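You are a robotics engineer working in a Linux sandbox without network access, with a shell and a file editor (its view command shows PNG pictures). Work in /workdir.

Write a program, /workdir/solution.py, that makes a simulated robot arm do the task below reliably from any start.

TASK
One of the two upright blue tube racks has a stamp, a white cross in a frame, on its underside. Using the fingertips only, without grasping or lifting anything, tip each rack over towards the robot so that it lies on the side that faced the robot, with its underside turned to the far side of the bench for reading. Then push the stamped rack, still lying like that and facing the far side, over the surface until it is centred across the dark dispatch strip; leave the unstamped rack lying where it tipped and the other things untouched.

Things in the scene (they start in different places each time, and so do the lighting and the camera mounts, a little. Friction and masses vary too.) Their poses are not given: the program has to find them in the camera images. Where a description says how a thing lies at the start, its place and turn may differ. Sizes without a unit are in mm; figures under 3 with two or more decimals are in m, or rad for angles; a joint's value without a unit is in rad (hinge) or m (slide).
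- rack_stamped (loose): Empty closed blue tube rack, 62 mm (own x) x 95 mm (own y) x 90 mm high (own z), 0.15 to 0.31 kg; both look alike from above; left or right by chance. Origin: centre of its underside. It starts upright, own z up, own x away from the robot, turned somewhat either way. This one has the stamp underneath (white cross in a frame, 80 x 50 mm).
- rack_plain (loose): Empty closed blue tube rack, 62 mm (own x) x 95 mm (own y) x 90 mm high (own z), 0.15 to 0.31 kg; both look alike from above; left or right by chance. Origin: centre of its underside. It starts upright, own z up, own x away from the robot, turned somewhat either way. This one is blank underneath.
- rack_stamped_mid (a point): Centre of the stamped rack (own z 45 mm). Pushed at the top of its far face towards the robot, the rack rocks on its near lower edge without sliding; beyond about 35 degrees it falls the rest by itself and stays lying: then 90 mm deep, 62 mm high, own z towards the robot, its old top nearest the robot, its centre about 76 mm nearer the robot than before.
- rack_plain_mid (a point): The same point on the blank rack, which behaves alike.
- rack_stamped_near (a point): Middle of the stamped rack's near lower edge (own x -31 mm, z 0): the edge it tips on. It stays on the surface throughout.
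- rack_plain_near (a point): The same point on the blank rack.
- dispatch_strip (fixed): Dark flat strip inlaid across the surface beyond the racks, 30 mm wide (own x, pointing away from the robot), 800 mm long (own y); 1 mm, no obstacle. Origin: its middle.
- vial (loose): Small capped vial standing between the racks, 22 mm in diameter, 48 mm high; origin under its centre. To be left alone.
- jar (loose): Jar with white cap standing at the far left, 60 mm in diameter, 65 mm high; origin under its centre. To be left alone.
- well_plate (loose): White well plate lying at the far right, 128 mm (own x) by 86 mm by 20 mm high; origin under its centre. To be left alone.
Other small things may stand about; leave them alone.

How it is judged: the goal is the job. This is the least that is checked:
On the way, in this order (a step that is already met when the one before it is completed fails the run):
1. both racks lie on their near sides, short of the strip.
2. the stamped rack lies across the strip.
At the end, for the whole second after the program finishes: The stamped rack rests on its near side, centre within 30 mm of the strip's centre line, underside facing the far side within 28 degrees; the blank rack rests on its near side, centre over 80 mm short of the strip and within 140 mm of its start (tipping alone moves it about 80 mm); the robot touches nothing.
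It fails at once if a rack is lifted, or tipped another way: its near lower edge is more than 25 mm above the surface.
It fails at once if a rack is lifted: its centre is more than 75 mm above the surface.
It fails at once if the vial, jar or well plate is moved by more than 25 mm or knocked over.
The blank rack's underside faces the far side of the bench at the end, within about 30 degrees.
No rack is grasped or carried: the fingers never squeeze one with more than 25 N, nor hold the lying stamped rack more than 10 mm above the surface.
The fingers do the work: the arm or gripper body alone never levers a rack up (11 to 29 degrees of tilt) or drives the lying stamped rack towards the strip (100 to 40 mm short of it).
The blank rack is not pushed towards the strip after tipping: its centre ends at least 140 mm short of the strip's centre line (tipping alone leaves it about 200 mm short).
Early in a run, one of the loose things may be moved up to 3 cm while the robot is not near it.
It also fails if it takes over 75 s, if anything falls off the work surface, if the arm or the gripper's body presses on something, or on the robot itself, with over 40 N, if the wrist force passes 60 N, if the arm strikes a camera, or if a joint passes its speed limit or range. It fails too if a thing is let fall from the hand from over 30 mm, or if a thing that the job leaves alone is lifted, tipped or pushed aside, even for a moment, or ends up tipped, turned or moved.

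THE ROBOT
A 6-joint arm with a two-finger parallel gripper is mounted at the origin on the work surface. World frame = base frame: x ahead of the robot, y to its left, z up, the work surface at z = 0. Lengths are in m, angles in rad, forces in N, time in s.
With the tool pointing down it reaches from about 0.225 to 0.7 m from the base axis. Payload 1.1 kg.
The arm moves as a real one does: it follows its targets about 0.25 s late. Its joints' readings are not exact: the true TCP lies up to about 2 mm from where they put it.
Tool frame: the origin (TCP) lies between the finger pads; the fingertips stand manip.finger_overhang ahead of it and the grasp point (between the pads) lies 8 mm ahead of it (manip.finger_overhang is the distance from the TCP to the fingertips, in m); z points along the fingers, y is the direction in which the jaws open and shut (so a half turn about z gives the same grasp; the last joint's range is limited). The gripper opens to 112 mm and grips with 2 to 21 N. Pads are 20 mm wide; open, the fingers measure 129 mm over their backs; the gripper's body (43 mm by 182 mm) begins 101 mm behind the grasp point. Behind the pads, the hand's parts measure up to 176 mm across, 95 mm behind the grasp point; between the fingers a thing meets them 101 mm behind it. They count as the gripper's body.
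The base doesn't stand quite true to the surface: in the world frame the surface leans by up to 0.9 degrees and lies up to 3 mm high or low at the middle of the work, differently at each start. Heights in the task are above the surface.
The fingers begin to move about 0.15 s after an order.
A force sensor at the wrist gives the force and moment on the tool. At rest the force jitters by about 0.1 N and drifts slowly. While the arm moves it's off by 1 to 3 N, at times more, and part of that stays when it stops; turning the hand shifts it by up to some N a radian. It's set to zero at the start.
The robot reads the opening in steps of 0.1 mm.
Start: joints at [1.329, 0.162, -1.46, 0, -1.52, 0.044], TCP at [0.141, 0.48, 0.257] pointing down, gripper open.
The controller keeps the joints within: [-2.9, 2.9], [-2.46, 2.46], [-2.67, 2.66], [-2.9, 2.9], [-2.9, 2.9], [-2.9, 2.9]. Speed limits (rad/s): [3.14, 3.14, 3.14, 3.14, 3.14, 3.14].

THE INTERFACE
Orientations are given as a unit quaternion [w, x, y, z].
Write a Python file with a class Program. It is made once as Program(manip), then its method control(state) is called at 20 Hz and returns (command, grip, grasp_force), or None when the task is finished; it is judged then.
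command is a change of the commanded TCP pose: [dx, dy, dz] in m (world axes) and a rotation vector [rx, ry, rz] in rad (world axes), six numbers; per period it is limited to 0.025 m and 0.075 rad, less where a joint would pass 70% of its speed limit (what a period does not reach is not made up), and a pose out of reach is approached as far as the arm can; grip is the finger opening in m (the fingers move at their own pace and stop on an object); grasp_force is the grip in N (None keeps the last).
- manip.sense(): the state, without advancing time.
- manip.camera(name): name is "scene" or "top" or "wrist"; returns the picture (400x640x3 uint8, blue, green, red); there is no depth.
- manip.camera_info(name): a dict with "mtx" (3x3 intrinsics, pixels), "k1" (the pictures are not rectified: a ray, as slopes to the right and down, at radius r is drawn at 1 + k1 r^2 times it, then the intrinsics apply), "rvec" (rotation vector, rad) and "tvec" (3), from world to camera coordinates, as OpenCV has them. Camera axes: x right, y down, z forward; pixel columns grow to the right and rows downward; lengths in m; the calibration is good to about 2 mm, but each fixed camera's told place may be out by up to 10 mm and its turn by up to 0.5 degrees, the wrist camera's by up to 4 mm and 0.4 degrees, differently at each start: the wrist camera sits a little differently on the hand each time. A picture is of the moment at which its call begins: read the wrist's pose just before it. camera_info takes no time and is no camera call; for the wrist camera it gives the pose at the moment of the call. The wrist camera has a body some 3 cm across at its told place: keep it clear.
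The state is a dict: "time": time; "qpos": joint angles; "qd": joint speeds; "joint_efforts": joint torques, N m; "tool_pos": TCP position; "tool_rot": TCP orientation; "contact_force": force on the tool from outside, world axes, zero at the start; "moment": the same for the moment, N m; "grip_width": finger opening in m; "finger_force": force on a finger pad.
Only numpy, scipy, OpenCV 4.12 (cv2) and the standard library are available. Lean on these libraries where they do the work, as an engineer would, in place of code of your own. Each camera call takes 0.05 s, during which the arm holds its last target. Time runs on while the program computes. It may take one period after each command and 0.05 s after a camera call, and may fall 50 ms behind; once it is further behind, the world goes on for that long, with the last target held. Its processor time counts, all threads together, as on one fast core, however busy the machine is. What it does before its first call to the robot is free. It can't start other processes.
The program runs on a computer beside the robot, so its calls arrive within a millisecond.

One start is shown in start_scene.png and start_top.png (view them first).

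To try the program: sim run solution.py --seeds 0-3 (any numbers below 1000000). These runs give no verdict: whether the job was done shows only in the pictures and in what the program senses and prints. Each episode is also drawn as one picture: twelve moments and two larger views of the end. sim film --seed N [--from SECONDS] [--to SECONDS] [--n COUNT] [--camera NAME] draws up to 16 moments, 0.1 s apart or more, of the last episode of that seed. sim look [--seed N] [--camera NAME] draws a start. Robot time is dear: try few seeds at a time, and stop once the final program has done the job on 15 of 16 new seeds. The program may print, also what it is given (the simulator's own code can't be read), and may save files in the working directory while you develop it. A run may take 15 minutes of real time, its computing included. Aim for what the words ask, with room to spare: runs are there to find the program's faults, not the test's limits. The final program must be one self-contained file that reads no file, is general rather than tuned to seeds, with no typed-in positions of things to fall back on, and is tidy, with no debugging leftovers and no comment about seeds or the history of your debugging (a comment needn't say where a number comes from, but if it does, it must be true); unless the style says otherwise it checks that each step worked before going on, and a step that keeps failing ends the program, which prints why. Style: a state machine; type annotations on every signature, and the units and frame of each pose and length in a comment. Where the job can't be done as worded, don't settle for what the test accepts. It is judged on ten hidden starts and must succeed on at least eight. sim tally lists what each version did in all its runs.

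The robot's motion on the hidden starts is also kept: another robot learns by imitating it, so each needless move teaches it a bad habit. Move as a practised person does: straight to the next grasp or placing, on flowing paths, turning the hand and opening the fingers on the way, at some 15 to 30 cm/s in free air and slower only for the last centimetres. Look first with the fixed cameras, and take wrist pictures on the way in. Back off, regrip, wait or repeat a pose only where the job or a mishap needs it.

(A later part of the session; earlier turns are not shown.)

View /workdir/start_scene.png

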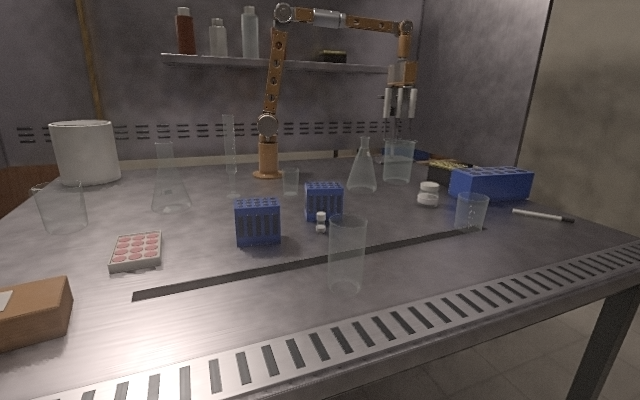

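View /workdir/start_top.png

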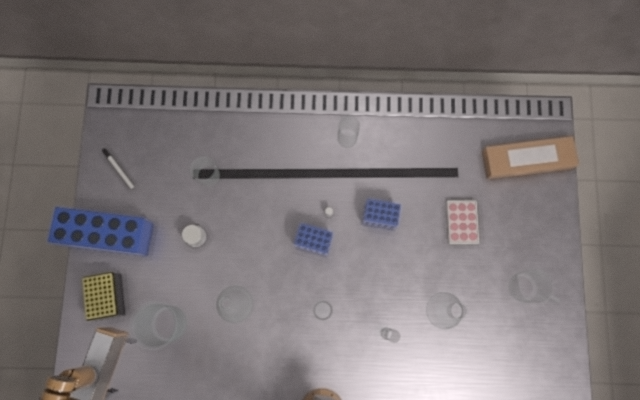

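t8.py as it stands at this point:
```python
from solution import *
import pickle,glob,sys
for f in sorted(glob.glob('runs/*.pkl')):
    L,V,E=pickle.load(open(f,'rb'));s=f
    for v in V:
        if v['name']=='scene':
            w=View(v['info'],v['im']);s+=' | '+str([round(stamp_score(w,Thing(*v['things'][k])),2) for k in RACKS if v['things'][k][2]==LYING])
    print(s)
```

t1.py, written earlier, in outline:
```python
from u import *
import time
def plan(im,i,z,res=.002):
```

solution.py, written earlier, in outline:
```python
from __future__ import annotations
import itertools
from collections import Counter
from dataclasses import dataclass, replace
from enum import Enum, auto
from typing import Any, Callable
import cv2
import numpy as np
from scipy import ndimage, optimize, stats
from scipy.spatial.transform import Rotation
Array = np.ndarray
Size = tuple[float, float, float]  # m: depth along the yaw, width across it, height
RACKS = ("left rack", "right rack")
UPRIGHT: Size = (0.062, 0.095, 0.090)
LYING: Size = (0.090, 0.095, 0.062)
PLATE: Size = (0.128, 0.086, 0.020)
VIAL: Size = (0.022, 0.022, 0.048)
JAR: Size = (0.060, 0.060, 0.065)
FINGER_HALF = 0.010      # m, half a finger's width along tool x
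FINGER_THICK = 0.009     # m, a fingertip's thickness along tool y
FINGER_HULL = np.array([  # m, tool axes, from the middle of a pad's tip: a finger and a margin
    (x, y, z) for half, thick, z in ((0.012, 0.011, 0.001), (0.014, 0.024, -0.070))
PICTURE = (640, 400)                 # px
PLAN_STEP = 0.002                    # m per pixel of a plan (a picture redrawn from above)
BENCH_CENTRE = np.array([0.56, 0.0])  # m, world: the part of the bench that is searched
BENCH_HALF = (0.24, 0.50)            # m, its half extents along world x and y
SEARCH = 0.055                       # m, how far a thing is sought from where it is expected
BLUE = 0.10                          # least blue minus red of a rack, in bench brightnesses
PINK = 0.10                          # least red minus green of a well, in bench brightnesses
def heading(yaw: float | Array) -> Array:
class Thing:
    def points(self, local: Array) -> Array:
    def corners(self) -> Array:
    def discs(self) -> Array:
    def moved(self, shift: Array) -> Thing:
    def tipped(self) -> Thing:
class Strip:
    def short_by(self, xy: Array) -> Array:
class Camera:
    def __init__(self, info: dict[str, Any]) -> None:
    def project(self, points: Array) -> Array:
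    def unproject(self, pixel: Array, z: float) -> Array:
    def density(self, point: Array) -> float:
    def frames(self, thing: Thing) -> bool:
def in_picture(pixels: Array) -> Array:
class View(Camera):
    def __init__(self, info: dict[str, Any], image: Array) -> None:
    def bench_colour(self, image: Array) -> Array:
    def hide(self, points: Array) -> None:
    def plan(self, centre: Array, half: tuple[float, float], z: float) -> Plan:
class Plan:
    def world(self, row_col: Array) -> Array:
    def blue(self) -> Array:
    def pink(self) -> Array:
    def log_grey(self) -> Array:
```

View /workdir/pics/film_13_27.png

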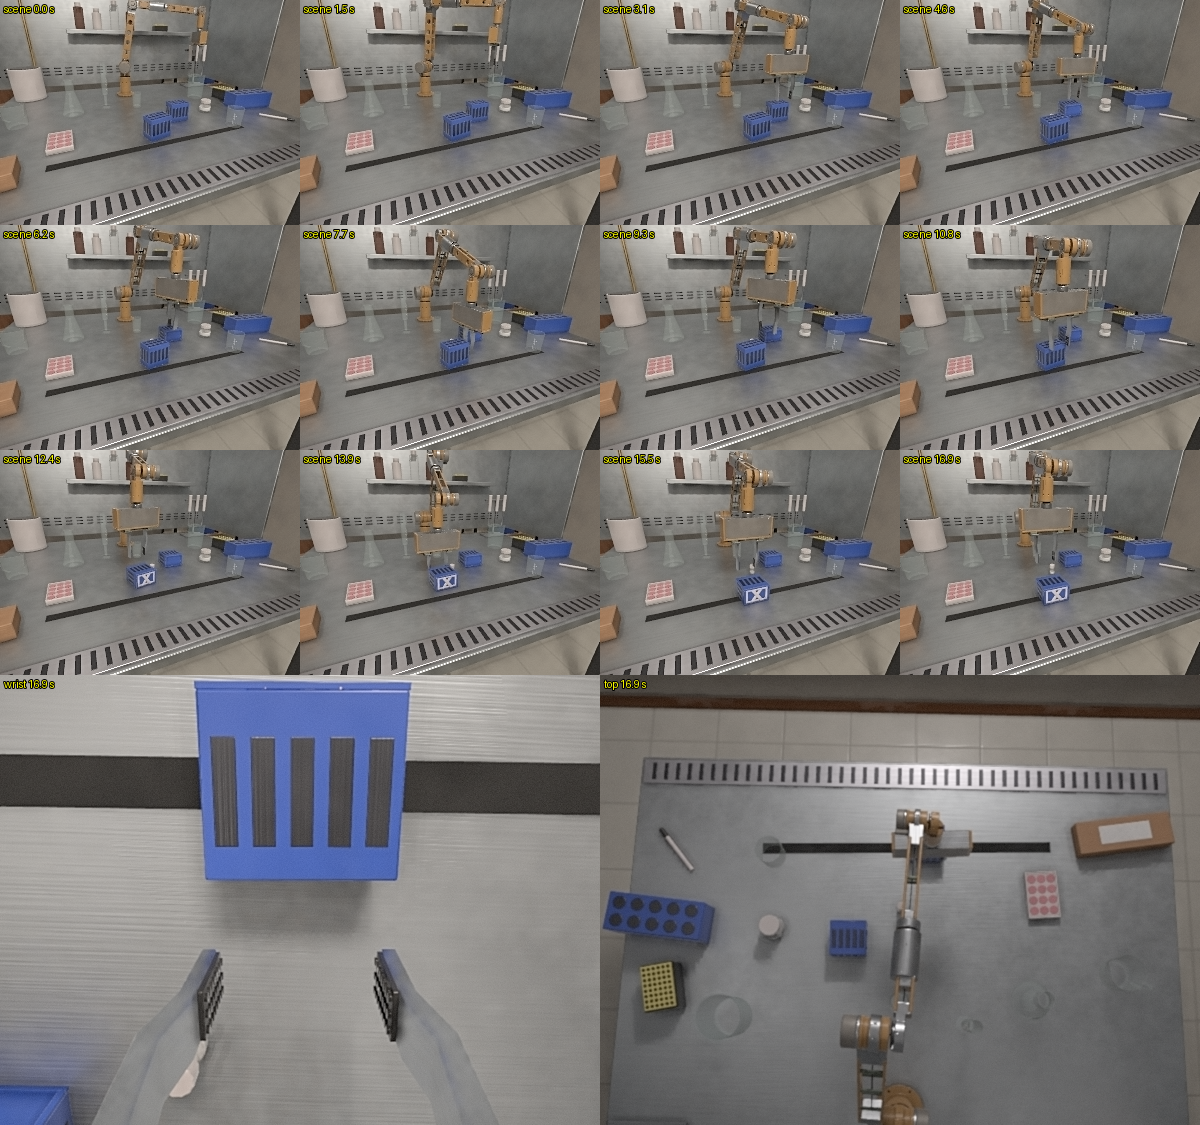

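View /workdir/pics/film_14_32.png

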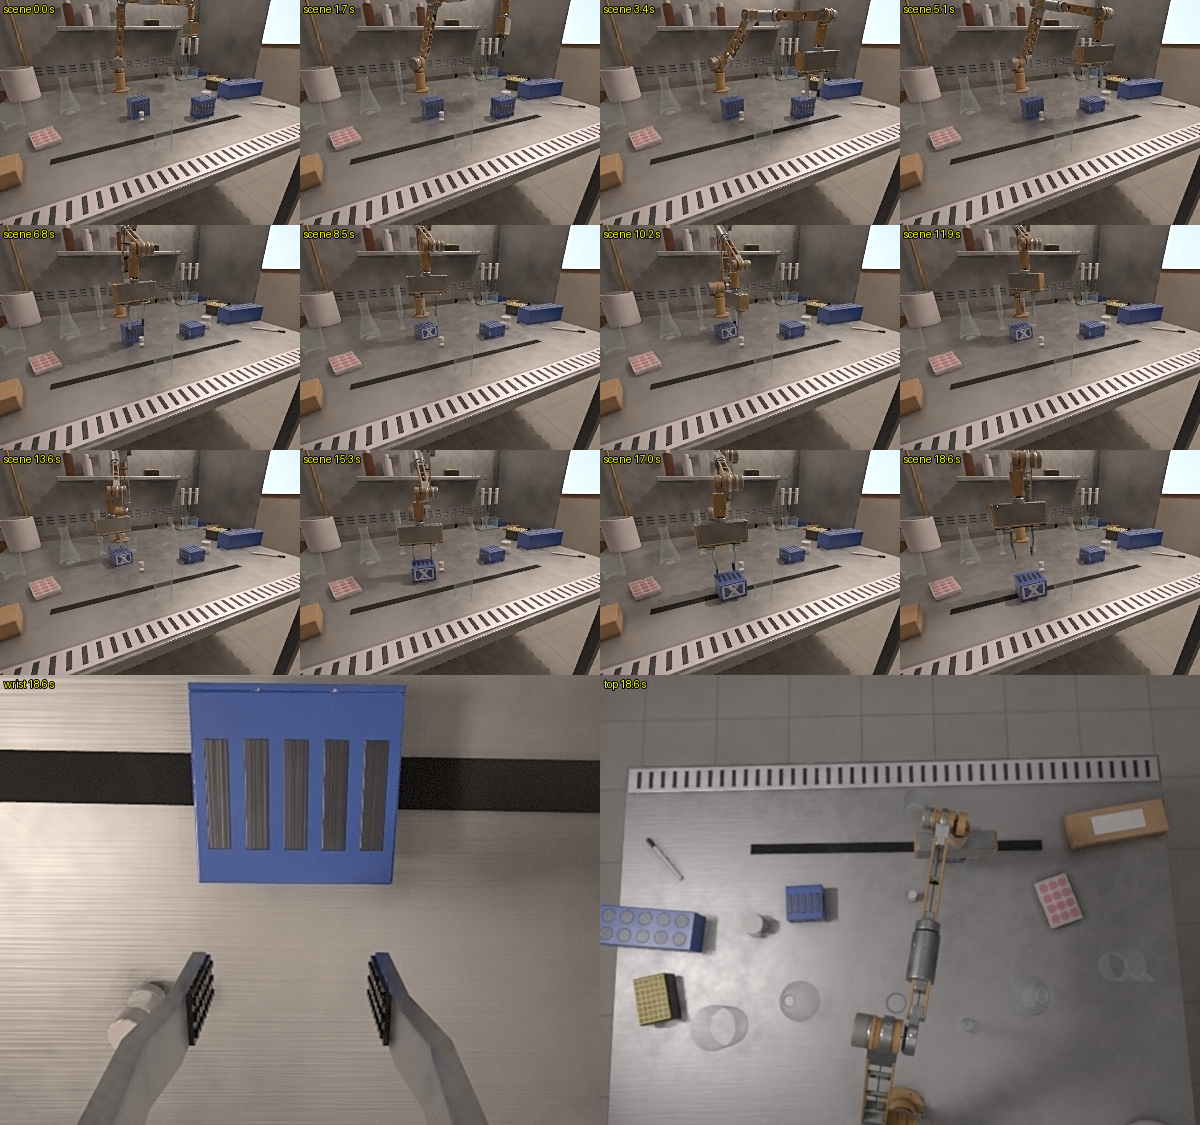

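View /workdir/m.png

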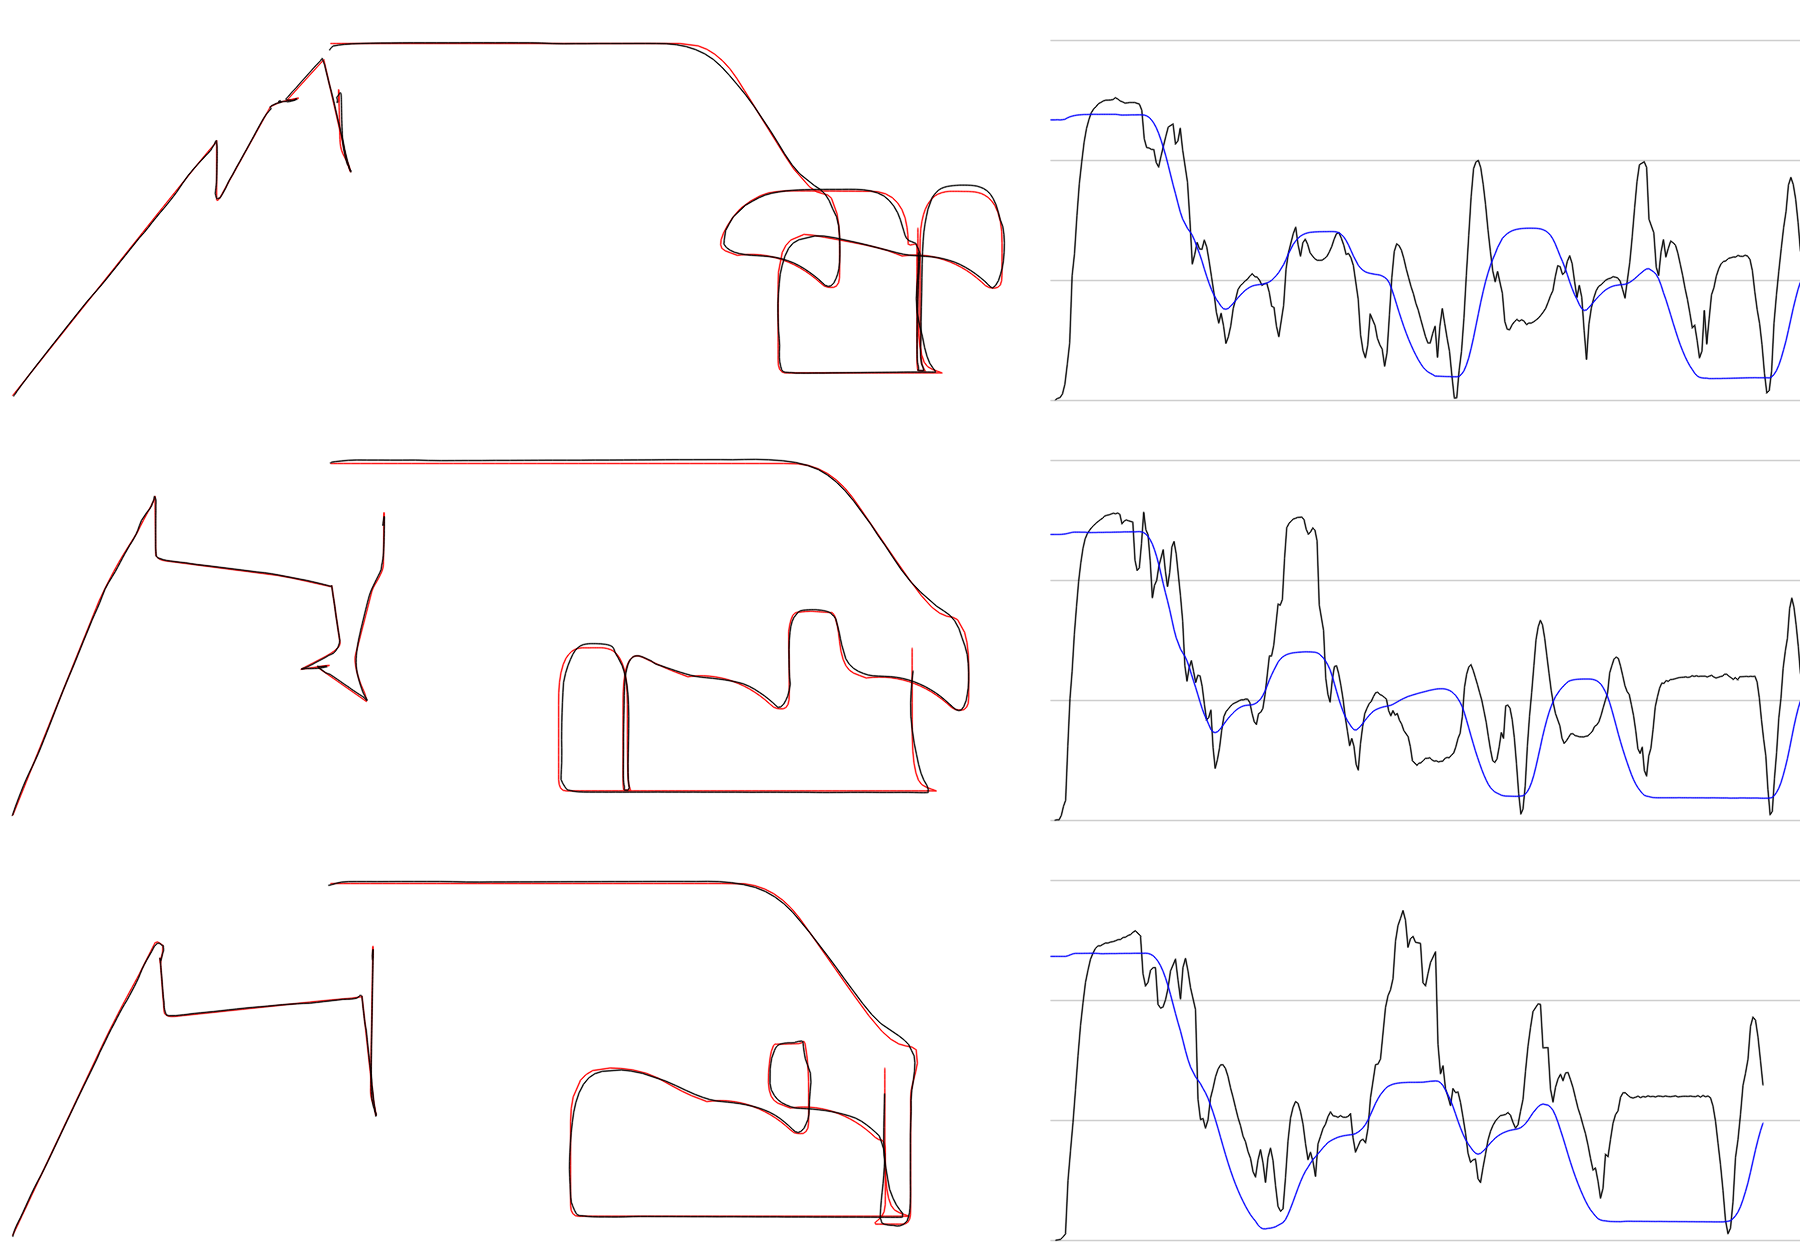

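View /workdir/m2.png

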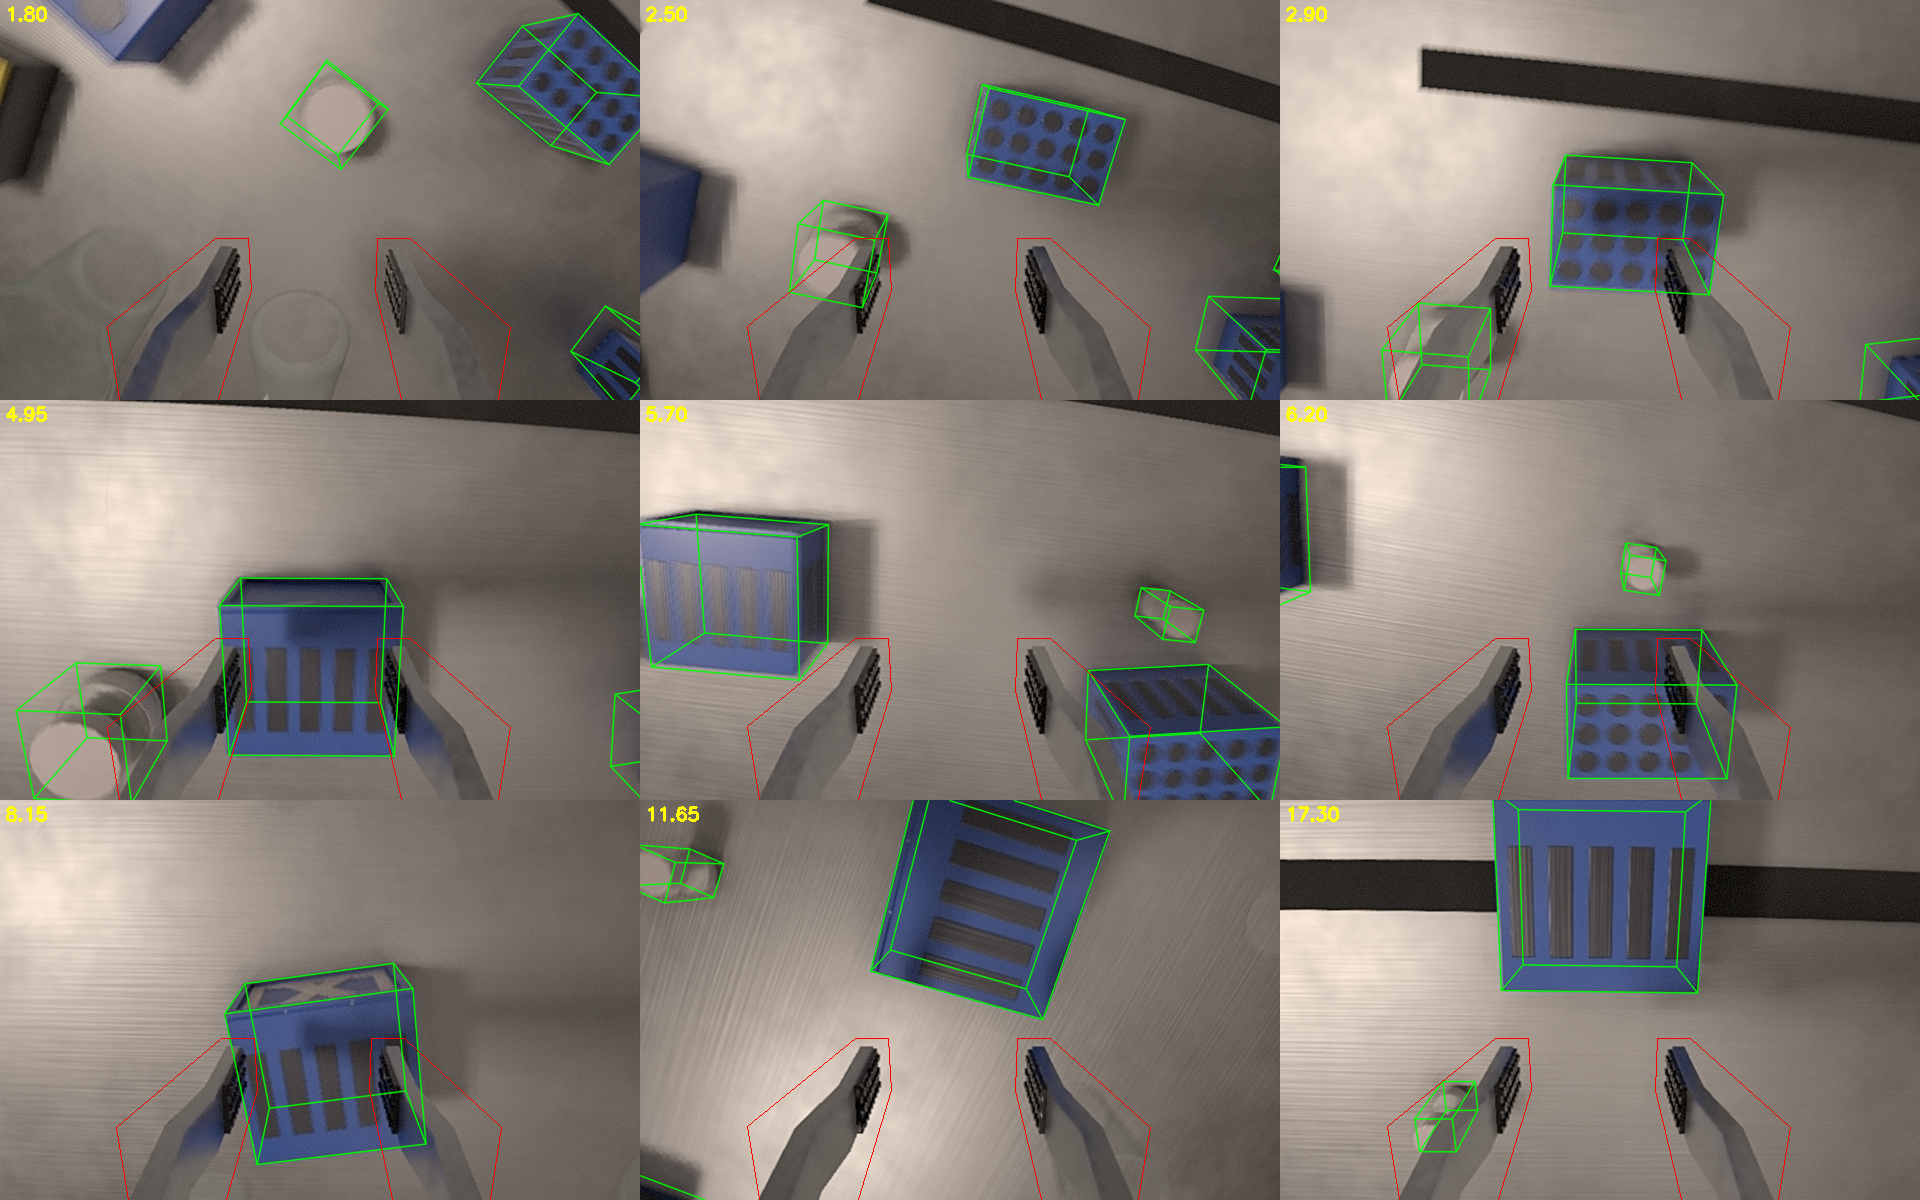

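```bash
cd /workdir; cat > t8.py <<'E'
from solution import *
import pickle,glob,sys
for f in sorted(glob.glob('runs/*.pkl')):
    L,V,E=pickle.load(open(f,'rb'));s=f
    for v in V:
        if v['state'] in('CHECK','READ'):
            w=View(v['info'],v['im']);s+=' | '+v['name'][0]+str([round(stamp_score(w,Thing(*v['things'][k])),2) for k in RACKS if v['things'][k][2]==LYING])
    print(s)
E
python3 t8.py
cat > t9.py <<'E'
from solution import *
from t1 import S
def roundness(plan,r,eps):
    grey=plan.log_grey()
    gx, gy = (cv2.Sobel(grey, cv2.CV_32F, *order, scale=1 / 8) for order in ((1, 0), (0, 1)))
    gx, gy = np.array([gx, gy]) / np.sqrt(gx**2 + gy**2 + eps**2)
    radius=r/PLAN_STEP
    y, x = np.ogrid[-int(radius) - 4:int(radius) + 5, -int(radius) - 4:int(radius) + 5]
    distance, angle = np.hypot(x, y), np.arctan2(y, x)
    ring = np.exp(-0.5 * (distance - radius) ** 2);ring /= ring.sum()
    return cv2.filter2D(gx**2-gy**2,-1,ring*np.cos(2*angle))+cv2.filter2D(2*gx*gy,-1,ring*np.sin(2*angle))
out=[]
for k,(im,i) in enumerate(S):
    v=View(i,im);p=v.plan(np.array([.30,0]),(.11,.46),.02);o=np.uint8(np.clip(p.image*120,0,255));line=f'{k} '
    for r in (.024,.049):
        s=roundness(p,r,.005);s[:25]=0;s[-25:]=0
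        for n in range(3):
            _,val,_,l=cv2.minMaxLoc(s);cv2.circle(s,l,30,0,-1);w=p.world(l[::-1])
            line+=f'{val:.2f}({w[0]:.2f},{w[1]:.2f}) '
        line+='| '
    print(line)
E
python3 t9.py
```

```text
runs/102256624.pkl | w[0.59] | s[0.83] | w[0.16, 0.03] | s[0.83, 0.11]
runs/83961583.pkl | w[0.16] | s[0.24] | w[0.12, 0.56] | s[0.27, 0.91]
runs/85518359.pkl | w[0.1] | s[0.11] | w[0.0, 0.64] | s[0.13, 0.82]
runs/94163086.pkl | w[0.06] | s[0.09] | w[0.0, 0.25] | s[0.08, 0.8]
runs/98562165.pkl | w[0.11] | s[0.14] | w[0.0, 0.45] | s[0.16, 0.87]
0 0.79(0.29,0.01) 0.53(0.29,-0.37) 0.33(0.29,0.29) | 0.64(0.29,-0.34) 0.57(0.29,0.27) 0.47(0.24,0.44) | 
1 0.82(0.26,0.02) 0.31(0.24,0.46) 0.29(0.34,0.12) | 0.18(0.25,0.36) 0.17(0.27,0.05) 0.15(0.35,-0.44) | 
2 0.60(0.28,0.01) 0.57(0.28,-0.37) 0.43(0.25,-0.32) | 0.86(0.28,0.26) 0.59(0.27,-0.33) 0.19(0.25,0.35) | 
3 0.78(0.29,0.01) 0.46(0.31,0.28) 0.40(0.29,-0.37) | 0.55(0.30,0.26) 0.47(0.29,-0.34) 0.45(0.24,0.44) | 
4 0.82(0.28,0.00) 0.34(0.29,0.28) 0.33(0.28,-0.39) | 0.51(0.29,0.25) 0.35(0.29,-0.35) 0.29(0.24,0.46) | 
5 0.76(0.28,0.01) 0.50(0.28,0.28) 0.35(0.25,0.45) | 0.55(0.29,0.26) 0.33(0.24,0.45) 0.22(0.26,-0.02) | 
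6 0.70(0.27,-0.00) 0.38(0.24,0.44) 0.32(0.26,0.26) | 0.60(0.28,0.25) 0.18(0.34,0.34) 0.18(0.28,0.03) | 
7 0.82(0.28,0.00) 0.33(0.30,0.28) 0.23(0.34,-0.16) | 0.53(0.29,0.25) 0.22(0.24,0.44) 0.21(0.34,0.16) | 
8 0.84(0.27,0.03) 0.30(0.27,0.28) 0.26(0.26,-0.09) | 0.49(0.29,0.28) 0.23(0.29,0.05) 0.18(0.24,0.46) | 
9 0.81(0.27,0.00) 0.58(0.27,0.28) 0.44(0.30,-0.37) | 0.50(0.28,0.26) 0.49(0.29,-0.35) 0.28(0.26,-0.02) | 
10 0.80(0.29,0.03) 0.44(0.30,-0.35) 0.38(0.24,-0.14) | 0.55(0.30,-0.32) 0.46(0.31,0.27) 0.44(0.26,0.46) | 
11 0.82(0.27,-0.01) 0.38(0.26,0.24) 0.27(0.30,-0.26) | 0.54(0.28,0.24) 0.26(0.33,0.32) 0.24(0.35,-0.02) | 
12 0.81(0.27,0.01) 0.63(0.28,-0.37) 0.29(0.24,-0.23) | 0.67(0.29,-0.32) 0.24(0.26,0.03) 0.21(0.35,-0.14) | 
13 0.83(0.28,0.01) 0.54(0.30,-0.37) 0.48(0.28,0.28) | 0.72(0.29,0.25) 0.60(0.29,-0.34) 0.25(0.24,0.46) | 
14 0.75(0.30,0.02) 0.54(0.30,-0.36) 0.26(0.29,0.27) | 0.48(0.30,-0.32) 0.42(0.31,0.27) 0.23(0.28,0.00) | 
15 0.86(0.29,-0.01) 0.62(0.30,-0.39) 0.27(0.29,-0.32) | 0.62(0.30,-0.34) 0.58(0.25,0.43) 0.20(0.27,-0.02) | 
16 0.77(0.27,-0.02) 0.63(0.28,-0.38) 0.30(0.33,-0.06) | 0.70(0.28,-0.36) 0.20(0.27,-0.24) 0.19(0.34,-0.19) | 
17 0.78(0.27,-0.00) 0.48(0.28,0.27) 0.32(0.26,0.44) | 0.51(0.24,0.43) 0.47(0.30,0.25) 0.24(0.29,-0.03) | 
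18 0.70(0.30,0.00) 0.60(0.30,-0.38) 0.56(0.24,-0.17) | 0.82(0.31,0.25) 0.64(0.29,-0.34) 0.50(0.26,0.43) | 
19 0.79(0.27,0.01) 0.30(0.25,-0.14) 0.24(0.27,-0.08) | 0.25(0.34,-0.13) 0.24(0.25,-0.01) 0.23(0.36,0.32) | 
20 0.85(0.28,0.02) 0.59(0.30,-0.36) 0.31(0.31,0.30) | 0.65(0.30,-0.32) 0.53(0.30,0.27) 0.23(0.25,-0.18) | 
21 0.83(0.27,0.02) 0.37(0.26,0.29) 0.33(0.28,-0.37) | 0.60(0.26,0.27) 0.41(0.28,-0.33) 0.21(0.27,-0.00) | 
22 0.85(0.27,-0.00) 0.45(0.29,-0.40) 0.31(0.25,0.46) | 0.46(0.28,-0.36) 0.21(0.32,0.44) 0.19(0.24,0.46) | 
23 0.81(0.30,0.02) 0.63(0.30,-0.36) 0.31(0.32,0.29) | 0.63(0.31,0.26) 0.55(0.25,0.44) 0.53(0.30,-0.33) | 
24 0.84(0.28,-0.00) 0.49(0.28,0.26) 0.43(0.25,0.45) | 0.68(0.29,0.24) 0.39(0.24,0.46) 0.23(0.29,-0.01) | 
25 0.78(0.30,-0.00) 0.30(0.29,0.28) 0.29(0.25,-0.19) | 0.43(0.30,0.25) 0.39(0.24,0.43) 0.19(0.27,0.01) | 
26 0.84(0.28,0.00) 0.57(0.28,-0.37) 0.31(0.30,0.27) | 0.58(0.24,0.43) 0.56(0.29,-0.33) 0.45(0.29,0.25) | 
27 0.81(0.30,0.00) 0.41(0.30,-0.38) 0.39(0.24,0.44) | 0.59(0.26,0.43) 0.37(0.30,-0.35) 0.22(0.29,-0.03) | 
28 0.81(0.26,-0.01) 0.56(0.27,-0.38) 0.38(0.26,0.27) | 0.53(0.27,0.24) 0.46(0.27,-0.35) 0.26(0.25,-0.03) | 
29 0.82(0.28,-0.02) 0.35(0.29,0.26) 0.34(0.24,0.43) | 0.48(0.28,0.24) 0.27(0.28,0.34) 0.20(0.28,0.00) | 
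30 0.81(0.26,-0.00) 0.30(0.25,0.28) 0.25(0.26,0.22) | 0.57(0.26,0.25) 0.23(0.25,-0.03) 0.22(0.36,0.21) | 
31 0.87(0.26,0.02) 0.59(0.27,-0.35) 0.34(0.28,0.30) | 0.51(0.28,0.27) 0.50(0.27,-0.31) 0.28(0.27,0.05) | 
32 0.86(0.29,0.01) 0.45(0.30,0.27) 0.44(0.31,-0.34) | 0.70(0.29,0.26) 0.37(0.31,-0.34) 0.31(0.24,0.44) | 
33 0.81(0.29,0.01) 0.43(0.28,0.25) 0.33(0.27,0.45) | 0.53(0.30,0.25) 0.50(0.25,0.44) 0.27(0.30,-0.02) | 
34 0.76(0.28,0.01) 0.52(0.28,-0.36) 0.23(0.27,-0.27) | 0.43(0.28,-0.34) 0.24(0.24,0.44) 0.21(0.25,0.01) | 
35 0.81(0.26,-0.01) 0.46(0.28,-0.39) 0.40(0.26,0.27) | 0.81(0.27,0.25) 0.41(0.28,-0.35) 0.23(0.28,0.01) | 
36 0.76(0.28,0.03) 0.46(0.28,0.30) 0.23(0.26,0.35) | 0.60(0.29,0.28) 0.26(0.27,0.38) 0.17(0.36,0.02) | 
37 0.68(0.27,-0.02) 0.47(0.26,0.26) 0.40(0.28,-0.40) | 0.56(0.27,0.24) 0.46(0.28,-0.37) 0.21(0.36,0.20) | 
38 0.78(0.30,-0.01) 0.35(0.28,0.25) 0.31(0.24,-0.18) | 0.55(0.25,0.43) 0.51(0.31,0.24) 0.21(0.30,0.35) | 
39 0.84(0.28,0.01) 0.36(0.32,0.27) 0.25(0.26,0.27) | 0.48(0.29,0.27) 0.27(0.27,-0.01) 0.22(0.24,0.45) | 
40 0.84(0.27,-0.01) 0.54(0.27,0.26) 0.34(0.31,0.17) | 0.65(0.28,0.24) 0.26(0.26,-0.03) 0.22(0.27,0.34) | 
41 0.82(0.29,0.01) 0.57(0.30,-0.38) 0.39(0.28,0.29) | 0.64(0.29,0.26) 0.47(0.30,-0.35) 0.34(0.24,0.44) | 
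42 0.60(0.29,0.03) 0.40(0.29,-0.35) 0.35(0.33,0.28) | 0.48(0.31,0.29) 0.44(0.29,-0.32) 0.21(0.28,0.37) | 
43 0.77(0.28,0.02) 0.53(0.28,-0.38) 0.39(0.30,0.28) | 0.59(0.29,-0.34) 0.50(0.28,0.27) 0.28(0.27,0.36) | 
44 0.85(0.27,-0.00) 0.40(0.28,0.28) 0.38(0.29,-0.35) | 0.61(0.27,0.24) 0.39(0.29,-0.35) 0.24(0.27,0.35) | 
45 0.63(0.29,-0.40) 0.62(0.28,-0.00) 0.40(0.31,0.24) | 0.73(0.28,-0.35) 0.66(0.28,0.25) 0.23(0.24,-0.19) | 
46 0.74(0.31,0.00) 0.64(0.25,-0.17) 0.59(0.32,-0.39) | 0.69(0.31,-0.34) 0.58(0.24,0.43) 0.18(0.28,0.00) | 
47 0.86(0.29,-0.01) 0.37(0.30,0.28) 0.30(0.25,0.43) | 0.57(0.29,0.24) 0.25(0.32,-0.00) 0.21(0.24,0.46) |
```

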